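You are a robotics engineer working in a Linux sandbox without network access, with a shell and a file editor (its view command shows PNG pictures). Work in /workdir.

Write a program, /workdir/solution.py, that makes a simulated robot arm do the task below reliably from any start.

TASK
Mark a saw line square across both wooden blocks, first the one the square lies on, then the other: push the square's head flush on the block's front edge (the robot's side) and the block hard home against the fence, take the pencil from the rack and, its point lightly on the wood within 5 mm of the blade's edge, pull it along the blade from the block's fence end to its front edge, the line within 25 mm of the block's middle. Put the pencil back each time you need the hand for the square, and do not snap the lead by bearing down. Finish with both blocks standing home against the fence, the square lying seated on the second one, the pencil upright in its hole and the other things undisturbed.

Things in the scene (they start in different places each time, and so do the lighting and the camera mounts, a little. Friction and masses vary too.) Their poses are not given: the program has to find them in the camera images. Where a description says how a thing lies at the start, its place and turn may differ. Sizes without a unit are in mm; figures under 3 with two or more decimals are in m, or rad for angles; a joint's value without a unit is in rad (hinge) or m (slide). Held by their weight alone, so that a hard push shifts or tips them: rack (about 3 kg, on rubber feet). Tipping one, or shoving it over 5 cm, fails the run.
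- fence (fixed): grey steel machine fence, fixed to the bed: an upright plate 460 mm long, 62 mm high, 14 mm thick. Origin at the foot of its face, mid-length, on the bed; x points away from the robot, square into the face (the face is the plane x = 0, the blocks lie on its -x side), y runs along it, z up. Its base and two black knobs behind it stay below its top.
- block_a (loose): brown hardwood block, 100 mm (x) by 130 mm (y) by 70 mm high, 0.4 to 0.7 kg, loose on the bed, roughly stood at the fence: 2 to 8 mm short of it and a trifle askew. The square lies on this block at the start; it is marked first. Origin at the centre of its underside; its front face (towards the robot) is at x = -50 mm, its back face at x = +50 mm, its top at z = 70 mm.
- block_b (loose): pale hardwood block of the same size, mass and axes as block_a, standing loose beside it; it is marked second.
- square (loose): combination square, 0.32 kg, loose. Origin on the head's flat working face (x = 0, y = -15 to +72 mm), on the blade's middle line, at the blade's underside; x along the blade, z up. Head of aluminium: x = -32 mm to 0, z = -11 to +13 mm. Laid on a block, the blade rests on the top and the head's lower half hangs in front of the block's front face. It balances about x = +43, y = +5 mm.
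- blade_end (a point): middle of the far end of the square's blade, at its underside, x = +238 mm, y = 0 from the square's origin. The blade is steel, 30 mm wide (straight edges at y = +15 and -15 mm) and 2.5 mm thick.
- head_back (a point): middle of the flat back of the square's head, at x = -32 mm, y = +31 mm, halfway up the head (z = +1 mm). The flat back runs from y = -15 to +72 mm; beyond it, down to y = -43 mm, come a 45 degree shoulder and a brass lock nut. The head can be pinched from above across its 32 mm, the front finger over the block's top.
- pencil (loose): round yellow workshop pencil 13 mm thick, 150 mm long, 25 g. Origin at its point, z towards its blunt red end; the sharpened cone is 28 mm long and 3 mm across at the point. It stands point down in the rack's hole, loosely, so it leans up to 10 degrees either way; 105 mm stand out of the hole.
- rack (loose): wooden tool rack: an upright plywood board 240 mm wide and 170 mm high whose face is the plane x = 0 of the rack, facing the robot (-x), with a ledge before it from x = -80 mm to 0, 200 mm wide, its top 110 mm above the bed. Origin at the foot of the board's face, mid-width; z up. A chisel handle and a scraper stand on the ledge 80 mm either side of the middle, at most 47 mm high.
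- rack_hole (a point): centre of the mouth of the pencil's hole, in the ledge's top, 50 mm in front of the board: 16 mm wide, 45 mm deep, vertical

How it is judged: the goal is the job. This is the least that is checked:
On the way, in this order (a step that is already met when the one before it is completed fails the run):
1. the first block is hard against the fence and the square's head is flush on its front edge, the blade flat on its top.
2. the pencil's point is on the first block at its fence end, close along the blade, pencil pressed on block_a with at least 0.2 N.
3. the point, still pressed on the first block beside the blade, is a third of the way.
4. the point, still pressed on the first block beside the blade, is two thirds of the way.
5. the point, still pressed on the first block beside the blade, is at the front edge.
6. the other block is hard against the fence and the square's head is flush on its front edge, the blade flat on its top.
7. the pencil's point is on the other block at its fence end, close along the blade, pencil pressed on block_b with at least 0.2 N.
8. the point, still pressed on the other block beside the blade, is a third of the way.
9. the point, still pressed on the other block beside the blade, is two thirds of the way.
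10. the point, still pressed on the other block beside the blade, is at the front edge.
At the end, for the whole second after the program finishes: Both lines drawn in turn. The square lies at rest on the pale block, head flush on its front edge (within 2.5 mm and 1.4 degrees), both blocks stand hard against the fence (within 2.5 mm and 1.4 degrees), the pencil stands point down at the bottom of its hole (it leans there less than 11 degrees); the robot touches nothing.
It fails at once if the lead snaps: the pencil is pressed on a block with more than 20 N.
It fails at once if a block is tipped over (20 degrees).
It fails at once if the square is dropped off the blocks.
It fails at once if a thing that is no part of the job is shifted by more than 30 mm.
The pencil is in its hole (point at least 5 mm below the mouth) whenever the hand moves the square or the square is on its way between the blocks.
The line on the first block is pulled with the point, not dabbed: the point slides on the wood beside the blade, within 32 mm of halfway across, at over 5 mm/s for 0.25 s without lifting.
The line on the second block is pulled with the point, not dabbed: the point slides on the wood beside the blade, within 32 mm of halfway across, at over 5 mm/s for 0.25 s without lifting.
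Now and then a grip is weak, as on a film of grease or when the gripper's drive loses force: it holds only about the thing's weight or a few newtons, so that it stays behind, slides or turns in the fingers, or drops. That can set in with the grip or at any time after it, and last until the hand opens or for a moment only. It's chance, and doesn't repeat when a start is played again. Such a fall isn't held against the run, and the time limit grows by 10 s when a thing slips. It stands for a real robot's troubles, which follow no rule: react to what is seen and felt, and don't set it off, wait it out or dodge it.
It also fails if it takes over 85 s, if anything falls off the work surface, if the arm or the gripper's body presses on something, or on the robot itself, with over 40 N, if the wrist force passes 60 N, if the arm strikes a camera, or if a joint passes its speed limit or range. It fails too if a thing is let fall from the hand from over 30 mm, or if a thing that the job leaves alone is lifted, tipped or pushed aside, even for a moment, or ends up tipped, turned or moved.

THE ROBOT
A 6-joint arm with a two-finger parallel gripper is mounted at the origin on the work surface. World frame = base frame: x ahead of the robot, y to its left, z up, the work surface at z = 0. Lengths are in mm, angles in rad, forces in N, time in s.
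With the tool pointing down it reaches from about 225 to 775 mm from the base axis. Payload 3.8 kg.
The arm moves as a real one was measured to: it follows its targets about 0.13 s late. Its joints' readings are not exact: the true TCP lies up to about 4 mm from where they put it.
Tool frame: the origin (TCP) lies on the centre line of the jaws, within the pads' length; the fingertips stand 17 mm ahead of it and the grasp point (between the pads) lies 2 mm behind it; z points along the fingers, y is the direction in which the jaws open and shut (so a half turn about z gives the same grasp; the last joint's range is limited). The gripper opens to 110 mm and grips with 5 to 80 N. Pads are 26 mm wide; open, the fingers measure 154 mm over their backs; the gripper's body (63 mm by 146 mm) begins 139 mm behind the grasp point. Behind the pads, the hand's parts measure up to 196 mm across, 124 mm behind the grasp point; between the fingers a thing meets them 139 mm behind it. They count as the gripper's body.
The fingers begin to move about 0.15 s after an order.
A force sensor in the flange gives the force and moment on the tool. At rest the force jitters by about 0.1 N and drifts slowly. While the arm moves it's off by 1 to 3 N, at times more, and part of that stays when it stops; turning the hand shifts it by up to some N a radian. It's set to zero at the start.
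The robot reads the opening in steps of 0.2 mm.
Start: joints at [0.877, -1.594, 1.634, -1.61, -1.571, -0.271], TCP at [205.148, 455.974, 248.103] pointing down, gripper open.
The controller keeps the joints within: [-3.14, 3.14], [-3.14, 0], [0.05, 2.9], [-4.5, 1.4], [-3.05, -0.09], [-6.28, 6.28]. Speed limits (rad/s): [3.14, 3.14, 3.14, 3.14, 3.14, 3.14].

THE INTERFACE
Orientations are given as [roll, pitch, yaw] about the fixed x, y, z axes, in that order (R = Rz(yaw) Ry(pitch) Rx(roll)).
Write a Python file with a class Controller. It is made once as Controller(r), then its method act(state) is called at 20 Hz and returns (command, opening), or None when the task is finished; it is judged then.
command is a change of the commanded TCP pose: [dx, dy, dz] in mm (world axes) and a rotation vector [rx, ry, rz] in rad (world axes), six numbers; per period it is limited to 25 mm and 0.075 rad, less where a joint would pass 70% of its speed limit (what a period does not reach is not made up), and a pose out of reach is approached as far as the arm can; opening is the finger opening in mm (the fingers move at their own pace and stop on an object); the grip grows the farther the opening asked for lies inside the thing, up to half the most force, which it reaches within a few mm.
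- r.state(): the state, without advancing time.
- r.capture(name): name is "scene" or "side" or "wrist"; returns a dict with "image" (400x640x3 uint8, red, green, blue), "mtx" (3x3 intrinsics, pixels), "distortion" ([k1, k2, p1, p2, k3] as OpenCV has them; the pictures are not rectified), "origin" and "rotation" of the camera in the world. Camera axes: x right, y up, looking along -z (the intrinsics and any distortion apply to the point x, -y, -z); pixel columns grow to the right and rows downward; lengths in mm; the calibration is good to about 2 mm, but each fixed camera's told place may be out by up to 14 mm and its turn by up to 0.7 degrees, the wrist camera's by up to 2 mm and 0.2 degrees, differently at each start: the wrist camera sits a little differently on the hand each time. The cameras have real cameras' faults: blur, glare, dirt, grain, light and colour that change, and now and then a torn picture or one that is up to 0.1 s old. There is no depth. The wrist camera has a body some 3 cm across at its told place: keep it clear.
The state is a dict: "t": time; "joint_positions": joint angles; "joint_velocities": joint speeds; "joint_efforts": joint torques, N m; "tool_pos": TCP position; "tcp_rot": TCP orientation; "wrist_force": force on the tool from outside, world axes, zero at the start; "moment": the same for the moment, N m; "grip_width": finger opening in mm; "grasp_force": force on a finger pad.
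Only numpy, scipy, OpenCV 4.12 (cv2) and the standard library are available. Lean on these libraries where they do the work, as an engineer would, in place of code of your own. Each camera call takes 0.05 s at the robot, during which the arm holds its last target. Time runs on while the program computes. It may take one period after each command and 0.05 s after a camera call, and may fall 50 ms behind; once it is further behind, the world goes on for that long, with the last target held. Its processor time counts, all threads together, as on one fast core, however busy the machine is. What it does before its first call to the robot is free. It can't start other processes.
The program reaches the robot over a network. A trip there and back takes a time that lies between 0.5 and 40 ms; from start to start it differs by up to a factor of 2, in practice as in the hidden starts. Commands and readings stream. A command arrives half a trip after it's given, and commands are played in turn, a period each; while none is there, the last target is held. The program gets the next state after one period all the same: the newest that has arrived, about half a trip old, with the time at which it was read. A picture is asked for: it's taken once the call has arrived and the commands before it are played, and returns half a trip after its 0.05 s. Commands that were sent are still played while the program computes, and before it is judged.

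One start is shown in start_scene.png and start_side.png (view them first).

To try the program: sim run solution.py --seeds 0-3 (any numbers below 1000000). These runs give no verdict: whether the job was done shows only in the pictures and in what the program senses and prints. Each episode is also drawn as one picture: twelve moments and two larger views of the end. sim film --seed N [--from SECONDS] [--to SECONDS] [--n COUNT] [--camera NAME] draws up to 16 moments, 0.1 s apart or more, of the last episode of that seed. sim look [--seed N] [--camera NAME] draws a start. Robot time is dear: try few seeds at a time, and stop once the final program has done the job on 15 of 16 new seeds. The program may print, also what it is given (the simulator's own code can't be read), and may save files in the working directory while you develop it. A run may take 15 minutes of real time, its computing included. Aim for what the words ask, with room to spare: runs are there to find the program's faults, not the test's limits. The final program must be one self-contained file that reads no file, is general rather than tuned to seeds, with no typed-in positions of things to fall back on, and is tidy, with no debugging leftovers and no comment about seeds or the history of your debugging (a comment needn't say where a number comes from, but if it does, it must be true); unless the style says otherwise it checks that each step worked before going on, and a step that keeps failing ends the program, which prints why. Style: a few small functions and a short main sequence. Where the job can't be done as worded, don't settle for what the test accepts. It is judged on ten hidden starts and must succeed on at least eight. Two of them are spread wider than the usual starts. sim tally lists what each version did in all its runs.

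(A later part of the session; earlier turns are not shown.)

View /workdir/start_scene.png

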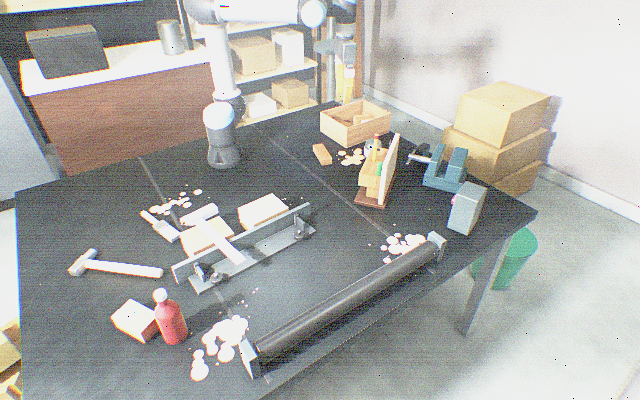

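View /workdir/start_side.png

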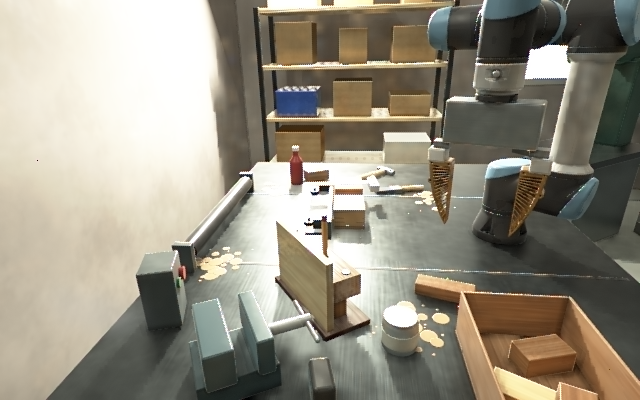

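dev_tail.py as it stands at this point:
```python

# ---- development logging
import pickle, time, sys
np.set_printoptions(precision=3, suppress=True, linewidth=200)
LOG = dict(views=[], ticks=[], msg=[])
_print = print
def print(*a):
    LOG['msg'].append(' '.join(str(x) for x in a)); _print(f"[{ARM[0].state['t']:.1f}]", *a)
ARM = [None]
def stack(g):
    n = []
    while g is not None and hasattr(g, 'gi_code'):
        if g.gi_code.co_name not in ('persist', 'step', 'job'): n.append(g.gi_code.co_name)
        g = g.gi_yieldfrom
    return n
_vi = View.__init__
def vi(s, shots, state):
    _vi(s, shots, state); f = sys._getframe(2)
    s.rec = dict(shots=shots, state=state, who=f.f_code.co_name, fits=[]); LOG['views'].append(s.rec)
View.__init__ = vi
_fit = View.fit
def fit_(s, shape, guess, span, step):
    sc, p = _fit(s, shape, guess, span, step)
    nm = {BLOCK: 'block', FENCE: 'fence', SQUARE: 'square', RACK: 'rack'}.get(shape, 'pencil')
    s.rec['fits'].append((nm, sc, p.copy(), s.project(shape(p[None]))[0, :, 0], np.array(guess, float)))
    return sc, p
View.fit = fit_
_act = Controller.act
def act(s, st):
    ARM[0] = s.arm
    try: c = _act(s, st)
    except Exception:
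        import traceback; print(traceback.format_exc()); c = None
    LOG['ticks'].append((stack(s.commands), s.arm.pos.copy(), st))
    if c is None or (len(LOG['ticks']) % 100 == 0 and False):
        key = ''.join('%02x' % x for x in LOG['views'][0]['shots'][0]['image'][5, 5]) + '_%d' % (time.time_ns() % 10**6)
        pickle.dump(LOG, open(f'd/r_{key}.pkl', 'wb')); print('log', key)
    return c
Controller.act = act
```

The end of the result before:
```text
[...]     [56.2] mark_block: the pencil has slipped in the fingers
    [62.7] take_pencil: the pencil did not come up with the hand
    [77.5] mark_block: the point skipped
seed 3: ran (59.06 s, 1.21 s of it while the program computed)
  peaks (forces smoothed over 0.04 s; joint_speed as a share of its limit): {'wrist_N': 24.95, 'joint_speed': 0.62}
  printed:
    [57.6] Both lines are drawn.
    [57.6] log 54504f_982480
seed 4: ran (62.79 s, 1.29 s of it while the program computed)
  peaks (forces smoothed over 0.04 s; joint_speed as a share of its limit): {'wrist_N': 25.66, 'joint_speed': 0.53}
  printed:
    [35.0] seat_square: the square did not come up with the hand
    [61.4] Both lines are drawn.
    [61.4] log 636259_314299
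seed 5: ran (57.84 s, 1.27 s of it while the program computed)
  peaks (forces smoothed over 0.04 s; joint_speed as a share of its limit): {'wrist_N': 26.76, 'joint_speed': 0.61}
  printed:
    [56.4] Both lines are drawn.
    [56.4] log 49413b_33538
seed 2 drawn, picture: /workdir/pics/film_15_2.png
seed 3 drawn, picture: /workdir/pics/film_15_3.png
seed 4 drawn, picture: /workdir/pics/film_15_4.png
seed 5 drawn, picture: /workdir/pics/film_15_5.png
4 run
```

```bash
cd /workdir; sed -i "s/(len(LOG\['ticks'\]) % 100 == 0 and False)/(st['t'] > 84 and not LOG.get('s') and not LOG.update(s=1))/" dev_tail.py; python3 rep.py 636259_314299 fits;  python3 rep.py 636259_314299 time;  python3 rep.py 636259_314299 ticks 33 35 2; python3 rep.py 54504f_982480 ticks 19 24.5 2; sim film --seed 2 --from 50 --to 80 --n 16 --camera wrist
```

```text
0 1.4 survey_rack rack 0.69 522.1 338.3 0.759 0.000
1 3.2 survey_blocks block 0.88 555.3 5.2 -0.066 0.000 | block 0.59 542.8 -197.3 -0.072 0.000 | block 0.23 572.6 139.7 -0.186 0.000 | fence 0.58 603.4 -103.8 -0.063 0.000 | square 0.24 502.9 -41.5 -0.064 0.000 | square 0.72 473.8 -183.7 0.126 0.000
2 5.4 sight_square square 0.81 471.8 -182.7 0.124 0.000 | fence 0.26 600.3 -105.1 -0.062 0.000
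3 11.8 sight_square square 0.80 495.5 -190.3 -0.070 -1.6 | block 0.58 545.3 -198.1 -0.057 -1.6 | fence 0.20 601.6 -107.0 -0.058 -1.6
4 13.8 sight_pencil rack 0.57 521.6 339.0 0.754 -1.6 | pencil 0.65 483.1 304.0 100.4 0.025 0.006
5 15.8 take_pencil pencil 0.29 0.000 0.908 100.8 0.000
6 17.9 sight_grip pencil 0.34 0.000 0.562 101.3 0.000 | pencil 0.44 0.000 0.600 103.1 -0.020 | pencil 0.44 -0.306 0.585 102.4 -0.019 | pencil 0.34 0.000 0.562 101.3 0.000 | square 0.53 497.3 -190.9 -0.074 -1.6
7 19.3 draw_line pencil 0.40 0.000 0.563 101.0 0.000 | square 0.42 498.1 -190.1 -0.071 -1.6
8 24.4 draw_line pencil 0.36 0.000 0.547 101.3 0.000 | square 0.52 497.2 -190.3 -0.074 -1.6
9 26.4 sight_grip pencil 0.33 0.000 0.678 100.6 0.000 | pencil 0.38 0.000 0.401 103.5 -0.028 | pencil 0.38 -0.422 0.507 102.5 -0.027
10 31.6 sight_square square 0.80 496.6 -191.2 -0.063 -1.6
11 35.9 sight_square square 0.81 495.9 -190.9 -0.058 -1.6
12 42.9 sight_square square 0.78 508.6 13.4 -0.065 -2.0 | block 0.68 558.5 6.5 -0.059 -2.0 | fence 0.27 602.3 -102.0 -0.062 -2.0
13 44.5 sight_pencil rack 0.59 521.8 338.7 0.756 -2.0 | pencil 0.61 483.6 304.4 100.0 -0.020 0.075
14 46.4 take_pencil pencil 0.25 0.000 0.972 101.3 0.000
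15 48.0 sight_grip pencil 0.24 0.000 1.1 100.8 0.000 | pencil 0.34 0.000 -0.295 102.4 -0.017 | pencil 0.34 -0.251 -0.342 101.8 -0.014 | pencil 0.24 0.000 1.1 100.8 0.000 | square 0.50 510.4 12.8 -0.070 -2.0
16 49.4 draw_line pencil 0.29 0.000 1.1 101.0 0.000 | square 0.40 511.4 12.6 -0.061 -2.0
17 54.4 draw_line pencil 0.22 0.000 1.1 101.0 0.000 | square 0.53 510.3 13.3 -0.069 -2.0
18 55.9 sight_grip pencil 0.26 0.000 0.856 101.1 0.000 | pencil 0.31 0.000 -0.358 103.2 -0.023 | pencil 0.31 -0.237 -0.324 102.6 -0.022
19 59.8 sight_pencil rack 0.58 521.9 338.6 0.757 -2.0 | pencil 0.65 483.6 305.8 100.0 0.011 0.020
20 61.4 sight_square square 0.78 508.6 13.4 -0.066 -2.0 | fence 0.27 602.5 -102.1 -0.061 -2.0
0.0 ['survey_rack']
1.1 ['survey_blocks']
2.9 ['mark_block', 'seat_square', 'sight_square']
5.2 ['mark_block', 'seat_square', 'carry_square', 'grip_square']
7.8 ['mark_block', 'seat_square', 'carry_square']
9.4 ['mark_block', 'seat_square', 'push_home']
10.9 ['mark_block', 'seat_square', 'sight_square']
11.6 ['mark_block', 'take_pencil', 'sight_pencil']
13.6 ['mark_block', 'take_pencil']
15.6 ['mark_block', 'draw_line']
17.5 ['mark_block', 'draw_line', 'sight_grip']
17.7 ['mark_block', 'draw_line']
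19.6 ['mark_block', 'draw_line', 'stroke']
23.9 ['mark_block', 'draw_line']
24.2 ['mark_block', 'return_pencil']
26.0 ['mark_block', 'return_pencil', 'sight_grip']
26.2 ['mark_block', 'return_pencil']
29.6 ['mark_block', 'seat_square', 'sight_square']
31.4 ['mark_block', 'seat_square', 'carry_square', 'grip_square']
33.9 ['mark_block', 'seat_square', 'carry_square']
35.0 ['mark_block', 'seat_square', 'sight_square']
35.6 ['mark_block', 'seat_square', 'carry_square', 'grip_square']
38.2 ['mark_block', 'seat_square', 'carry_square']
40.5 ['mark_block', 'seat_square', 'push_home']
42.0 ['mark_block', 'seat_square', 'sight_square']
42.7 ['mark_block', 'take_pencil', 'sight_pencil']
44.3 ['mark_block', 'take_pencil']
46.2 ['mark_block', 'draw_line']
47.6 ['mark_block', 'draw_line', 'sight_grip']
47.8 ['mark_block', 'draw_line']
49.7 ['mark_block', 'draw_line', 'stroke']
53.9 ['mark_block', 'draw_line']
54.2 ['mark_block', 'return_pencil']
55.5 ['mark_block', 'return_pencil', 'sight_grip']
55.7 ['mark_block', 'return_pencil']
59.1 ['sight_pencil']
59.6 ['seat_square', 'sight_square']
61.1 []
33.00 ['grip_square', 'feel'] [ 480.84 -186.22   85.74] [ 0.01 -0.01  2.28] [ 0.92 -0.8   1.22] [-0.   -0.05 -0.  ] 110.0 0.5
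33.10 ['grip_square', 'wait'] [ 480.84 -186.22   89.44] [ 0.21 -0.12 -2.31] [-1.29  0.16  7.77] [0.3  0.24 0.06] 110.0 3.7
33.20 ['grip_square', 'wait'] [ 480.84 -186.22   89.44] [ 0.09 -0.05 -1.35] [ 0.74 -0.33  0.94] [0.05 0.07 0.01] 110.0 0.3
33.30 ['grip', 'wait'] [ 480.84 -186.22   89.44] [ 0.06 -0.03 -0.29] [ 1.3  -0.7   0.23] [-0.02 -0.03 -0.01] 110.0 0.0
33.40 ['grip', 'wait'] [ 480.84 -186.22   89.44] [ 0.04 -0.02 -0.04] [ 1.23 -0.55 -0.32] [-0.02 -0.04 -0.01] 110.0 0.0
33.50 ['grip', 'wait'] [ 480.84 -186.22   89.44] [ 0.01  0.01 -0.01] [ 1.1  -0.67 -0.35] [-0.01 -0.02 -0.01] 92.9 0.0
33.60 ['grip', 'wait'] [ 480.84 -186.22   89.44] [0.01 0.   0.  ] [ 1.22 -0.6  -0.28] [-0.01 -0.03 -0.01] 54.6 0.0
33.70 ['grip', 'wait'] [ 480.84 -186.22   89.44] [ 0. -0.  0.] [ 1.42 -0.52 -0.25] [-0.01 -0.04 -0.01] 37.0 0.0
33.80 ['grip', 'wait'] [ 480.84 -186.22   89.44] [ 0.03 -0.03  0.02] [ 1.38 -0.61 -0.26] [-0.07 -0.1  -0.04] 29.4 40.0
33.90 ['shift', 'move'] [ 480.84 -186.22   92.64] [ 0.03 -0.03 -3.18] [ 1.67 -0.59 -0.2 ] [-0.07 -0.1  -0.04] 29.4 40.0
34.00 ['shift', 'move'] [ 480.84 -186.22   95.84] [-0.19  0.1  -5.62] [ 1.29 -0.42 -3.83] [ 0.    0.19 -0.01] 29.4 40.0
34.10 ['carry_square', 'wait'] [ 480.84 -186.22   97.44] [-0.27  0.16 -4.72] [ 1.4  -0.58 -4.2 ] [-0.01  0.14 -0.01] 29.4 40.0
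34.20 ['carry_square', 'wait'] [ 480.84 -186.22   97.44] [-0.1   0.04 -1.66] [ 0.44 -0.75 -1.04] [-0.02  0.2  -0.02] 28.6 21.8
34.30 ['carry_square', 'wait'] [ 480.84 -186.22   97.44] [-0.09  0.05 -0.46] [ 0.96 -0.84 -2.22] [-0.04  0.03 -0.01] 26.4 40.0
34.40 ['carry_square', 'move'] [ 480.84 -186.22   94.24] [-0.07  0.06  2.98] [ 1.58 -0.69 -2.64] [-0.04 -0.11 -0.02] 26.4 40.0
34.50 ['carry_square', 'move'] [ 480.84 -186.22   91.04] [-0.08  0.02  5.28] [ 0.49 -0.82 -1.21] [-0.02  0.21 -0.01] 26.4 40.0
34.60 ['grip', 'wait'] [ 480.84 -186.22   89.44] [-0.1   0.01  4.31] [ 0.12 -0.79  0.27] [ 0.    0.25 -0.  ] 26.4 39.9
34.70 ['grip', 'wait'] [ 480.84 -186.22   89.44] [-0.08 -0.04  1.55] [-3.58  0.99 12.58] [ 0.63  1.29 -0.01] 26.5 40.0
34.80 ['grip', 'wait'] [ 480.84 -186.22   89.44] [ 0.09 -0.16  1.05] [-1.8   0.66  6.9 ] [ 0.34  0.99 -0.02] 29.9 6.2
34.90 ['grip', 'wait'] [ 480.84 -186.22   89.44] [-0.    0.01  0.15] [ 1.06 -0.86 -0.06] [-0.01 -0.03  0.  ] 54.4 0.0
35.00 ['sight_square', 'move'] [ 480.84 -186.22   93.64] [-0.01  0.01 -4.19] [ 1.41 -0.81 -0.04] [-0.02 -0.03 -0.01] 59.3 0.0
19.00 ['look', 'wait'] [ 574.99 -174.63  178.39] [-11.14   0.03   3.8 ] [ 1.1  -1.8  -1.09] [-0.02 -0.29  0.02] 10.3 40.0
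19.10 ['look', 'wait'] [ 574.99 -174.63  178.39] [-2.94  0.05  0.69] [ 0.92 -1.58 -1.2 ] [-0.02 -0.25  0.01] 10.3 40.0
19.20 ['draw_line', 'move'] [ 575.23 -174.39  178.39] [-0.88 -0.2  -0.01] [ 0.33 -1.91 -1.05] [-0.03 -0.11  0.02] 10.3 40.0
19.53 ['draw_line', 'move'] [ 575.7  -173.91  178.39] [-0.69 -0.69 -0.02] [-0.34 -2.05 -0.15] [-0.04 -0.05  0.01] 10.3 40.0
19.63 ['draw_line', 'move'] [ 576.18 -173.43  178.39] [-0.88 -0.88 -0.03] [ 0.02 -1.97 -0.51] [-0.04 -0.06  0.01] 10.3 40.0
19.73 ['stroke', 'wait'] [ 576.18 -173.43  178.39] [-0.43 -0.44 -0.02] [ 0.05 -1.66 -0.33] [-0.02 -0.07  0.01] 10.3 40.0
19.83 ['stroke', 'feel'] [ 576.18 -173.43  177.59] [-0.11 -0.1   0.77] [ 0.3  -1.64 -0.55] [-0.01 -0.08  0.01] 10.3 40.0
19.93 ['stroke', 'feel'] [ 576.18 -173.43  176.8 ] [-0.01 -0.02  1.33] [-0.04 -1.26 -0.22] [-0.02 -0.08  0.  ] 10.3 40.0
20.03 ['stroke', 'feel'] [ 576.18 -173.43  176.01] [-0.   -0.    1.46] [-0.14 -1.31 -0.25] [-0.01 -0.06  0.02] 10.3 40.0
20.13 ['stroke', 'feel'] [ 576.18 -173.43  175.22] [-0.01 -0.    1.49] [ 0.01 -1.71 -0.66] [-0.02 -0.08  0.01] 10.3 40.0
20.23 ['stroke', 'feel'] [ 576.18 -173.43  174.43] [-0.01  0.    1.49] [-0.3  -1.69 -0.37] [-0.01 -0.06  0.01] 10.3 40.0
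20.33 ['stroke', 'feel'] [ 576.18 -173.43  173.64] [-0.  -0.   1.5] [-0.56 -1.58 -0.4 ] [-0.01 -0.06  0.02] 10.3 40.0
20.43 ['stroke', 'feel'] [ 576.18 -173.43  172.85] [-0.01  0.    1.5 ] [-0.09 -1.54 -0.58] [-0.01 -0.07  0.01] 10.3 40.0
20.53 ['stroke', 'feel'] [ 576.18 -173.43  172.06] [-0.01  0.01  1.49] [ 0.09 -1.57 -0.65] [-0.02 -0.08  0.02] 10.3 40.0
20.63 ['stroke', 'feel'] [ 576.18 -173.43  171.27] [-0.  -0.   1.5] [ 0.34 -1.65 -0.75] [-0.01 -0.08  0.03] 10.3 40.0
20.73 ['stroke', 'feel'] [ 576.18 -173.43  170.48] [-0.  -0.   1.5] [-0.25 -1.74 -0.2 ] [-0.02 -0.06  0.01] 10.3 40.0
20.83 ['stroke', 'feel'] [ 576.18 -173.43  169.69] [-0.01  0.    1.48] [ 0.13 -1.7  -0.73] [-0.01 -0.08  0.02] 10.3 40.0
20.93 ['stroke', 'feel'] [ 576.18 -173.43  168.9 ] [-0.01  0.01  1.49] [ 0.61 -1.67 -0.22] [-0.01 -0.08  0.01] 10.3 40.0
21.03 ['stroke', 'feel'] [ 576.18 -173.43  168.11] [-0.   0.   1.5] [ 0.59 -1.47 -0.31] [-0.02 -0.08  0.  ] 10.3 40.0
21.13 ['stroke', 'feel'] [ 576.18 -173.43  167.32] [-0.01  0.    1.48] [ 0.27 -1.52 -0.32] [-0.02 -0.07  0.01] 10.3 40.0
21.23 ['stroke', 'feel'] [ 576.18 -173.43  166.52] [-0.01 -0.    1.5 ] [ 0.28 -1.57 -0.05] [-0.01 -0.05  0.01] 10.3 40.0
21.33 ['stroke', 'wait'] [ 576.18 -173.43  167.57] [ 0.07 -0.03 -0.16] [-0.38 -1.37  4.09] [0.17 0.21 0.01] 10.3 40.0
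21.43 ['stroke', 'wait'] [ 576.18 -173.43  167.57] [ 0.07 -0.03 -0.11] [ 0.09 -1.46  2.01] [0.06 0.1  0.01] 10.3 40.0
21.53 ['stroke', 'wait'] [ 576.18 -173.43  167.57] [ 0.04 -0.03  0.08] [ 0.11 -1.71  1.28] [0.04 0.05 0.01] 10.3 40.0
21.63 ['draw_line', 'stroke'] [ 573.95 -173.42  167.57] [ 2.27 -0.03  0.11] [ 0.01 -1.6   1.22] [0.04 0.03 0.01] 10.3 40.0
21.73 ['draw_line', 'stroke'] [ 569.5  -173.42  167.57] [ 6.45 -0.11  0.12] [ 1.85 -1.71  1.38] [-0.03 -0.4  -0.  ] 10.3 40.0
21.83 ['draw_line', 'stroke'] [ 565.05 -173.41  167.55] [ 8.28 -0.05  0.13] [ 1.64 -1.72  1.04] [-0.03 -0.58  0.02] 10.3 40.0
21.93 ['draw_line', 'stroke'] [ 560.59 -173.4   167.52] [ 8.64 -0.05  0.18] [ 1.49 -1.77  0.72] [-0.03 -0.53  0.01] 10.3 40.0
22.03 ['draw_line', 'stroke'] [ 556.14 -173.39  167.48] [ 8.72 -0.05  0.22] [ 1.87 -1.39  0.05] [-0.03 -0.55  0.  ] 10.3 40.0
22.13 ['draw_line', 'stroke'] [ 551.69 -173.38  167.45] [ 8.75 -0.06  0.24] [ 1.94 -2.09  0.42] [-0.02 -0.58  0.03] 10.3 40.0
22.23 ['draw_line', 'stroke'] [ 547.24 -173.37  167.42] [ 8.78 -0.05  0.24] [ 1.97 -1.73  0.77] [-0.02 -0.64  0.02] 10.3 40.0
22.33 ['draw_line', 'stroke'] [ 542.78 -173.36  167.4 ] [ 8.8  -0.06  0.25] [ 1.47 -1.    1.08] [-0.01 -0.69  0.01] 10.3 40.0
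22.43 ['draw_line', 'stroke'] [ 538.33 -173.35  167.39] [ 8.82 -0.07  0.26] [ 1.89 -1.53  0.73] [-0.01 -0.73  0.01] 10.3 40.0
22.53 ['draw_line', 'stroke'] [ 533.88 -173.34  167.38] [ 8.84 -0.07  0.26] [ 2.74 -2.05  0.79] [-0.02 -0.76  0.02] 10.3 40.0
22.63 ['draw_line', 'stroke'] [ 529.43 -173.34  167.38] [ 8.85 -0.07  0.27] [ 2.63 -1.65  1.13] [-0.02 -0.79  0.01] 10.3 40.0
22.73 ['draw_line', 'stroke'] [ 524.97 -173.33  167.38] [ 8.86 -0.08  0.26] [ 2.76 -1.47  1.18] [-0.02 -0.82  0.02] 10.3 40.0
22.83 ['draw_line', 'stroke'] [ 520.52 -173.32  167.38] [ 8.87 -0.08  0.26] [ 2.39 -1.66  0.62] [-0.02 -0.84  0.01] 10.3 40.0
22.93 ['draw_line', 'stroke'] [ 516.07 -173.31  167.38] [ 8.87 -0.08  0.26] [ 3.14 -1.9   1.01] [-0.01 -0.87  0.01] 10.3 40.0
23.03 ['draw_line', 'stroke'] [ 511.62 -173.3   167.39] [ 8.88 -0.08  0.26] [ 3.04 -1.88  1.13] [-0.02 -0.86  0.01] 10.3 40.0
23.13 ['draw_line', 'stroke'] [ 507.17 -173.29  167.39] [ 8.88 -0.08  0.26] [ 2.33 -1.39  0.91] [-0.01 -0.85  0.01] 10.3 40.0
23.23 ['draw_line', 'stroke'] [ 502.71 -173.28  167.4 ] [ 8.88 -0.08  0.26] [ 2.88 -1.1   1.14] [-0.02 -0.87  0.02] 10.3 40.0
23.33 ['draw_line', 'stroke'] [ 498.26 -173.27  167.41] [ 8.88 -0.09  0.26] [ 3.07 -2.32  0.99] [-0.02 -0.87  0.02] 10.3 40.0
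23.43 ['draw_line', 'stroke'] [ 493.81 -173.27  167.41] [ 8.88 -0.08  0.26] [ 2.77 -1.64  0.49] [-0.02 -0.88  0.01] 10.3 40.0
23.53 ['draw_line', 'stroke'] [ 489.36 -173.26  167.42] [ 8.88 -0.09  0.25] [ 2.57 -1.58  0.61] [-0.01 -0.87  0.01] 10.3 40.0
23.63 ['draw_line', 'stroke'] [ 484.9  -173.25  167.43] [ 8.88 -0.09  0.25] [ 2.95 -1.6   1.25] [-0.01 -0.87  0.01] 10.3 40.0
23.73 ['draw_line', 'stroke'] [ 482.68 -173.24  167.44] [ 6.66 -0.09  0.25] [ 2.64 -1.28  1.29] [-0.01 -0.87  0.01] 10.3 40.0
23.83 ['draw_line', 'stroke'] [ 482.68 -173.24  167.43] [ 2.47 -0.07  0.26] [ 1.93 -1.14  1.27] [-0.02 -0.68  0.01] 10.3 40.0
23.93 ['stroke', 'wait'] [ 482.68 -173.24  167.43] [ 0.77 -0.08  0.3 ] [ 2.15 -1.59  1.42] [-0.02 -0.67  0.01] 10.3 40.0
24.03 ['look', 'wait'] [ 482.68 -173.24  170.43] [ 0.39 -0.08 -2.72] [ 2.03 -1.52  1.43] [-0.02 -0.64  0.01] 10.3 40.0
24.13 ['look', 'wait'] [ 482.68 -173.24  170.43] [ 0.    0.02 -1.53] [ 0.41 -1.25 -0.94] [-0.   -0.07  0.02] 10.3 40.0
24.23 ['return_pencil', 'move'] [ 482.68 -173.24  174.23] [ 0.03 -0.02 -4.12] [ 0.06 -1.39 -0.72] [-0.02 -0.07  0.01] 10.3 40.0
picture: /workdir/pics/part_0_2.png
```

View /workdir/pics/part_0_2.png

```bash
cd /workdir; cat > ends.py <<'E'
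import pickle,sys,cv2,numpy as np
rows=[]
for k in sys.argv[1:]:
    L=pickle.load(open(f'd/r_{k}.pkl','rb')); r=[]
    for v in L['views']:
        if v['who'] in('draw_line','sight_grip'):
            c=v['shots'][-1]; im=cv2.undistort(c['image'],c['mtx'],c['distortion'])[...,::-1]
            im=cv2.resize(im[180:240,305:350],None,fx=6,fy=6,interpolation=cv2.INTER_CUBIC)
            if v['who']=='sight_grip':
              for q in [f for f in v['fits'] if f[0]=='pencil' and len(f[3])>35][-1][3]: cv2.circle(im,tuple(int(x) for x in ((q-[305,180])*6+2.5).round()),1,(255,0,0),-1)
            r.append(im)
    r=(r+[r[0]*0]*8)[:8]; rows.append(np.hstack(r))
cv2.imwrite('m.png',np.vstack(rows))
E
python3 ends.py 54504f_982480 636259_314299 49413b_33538
```

View /workdir/m.png

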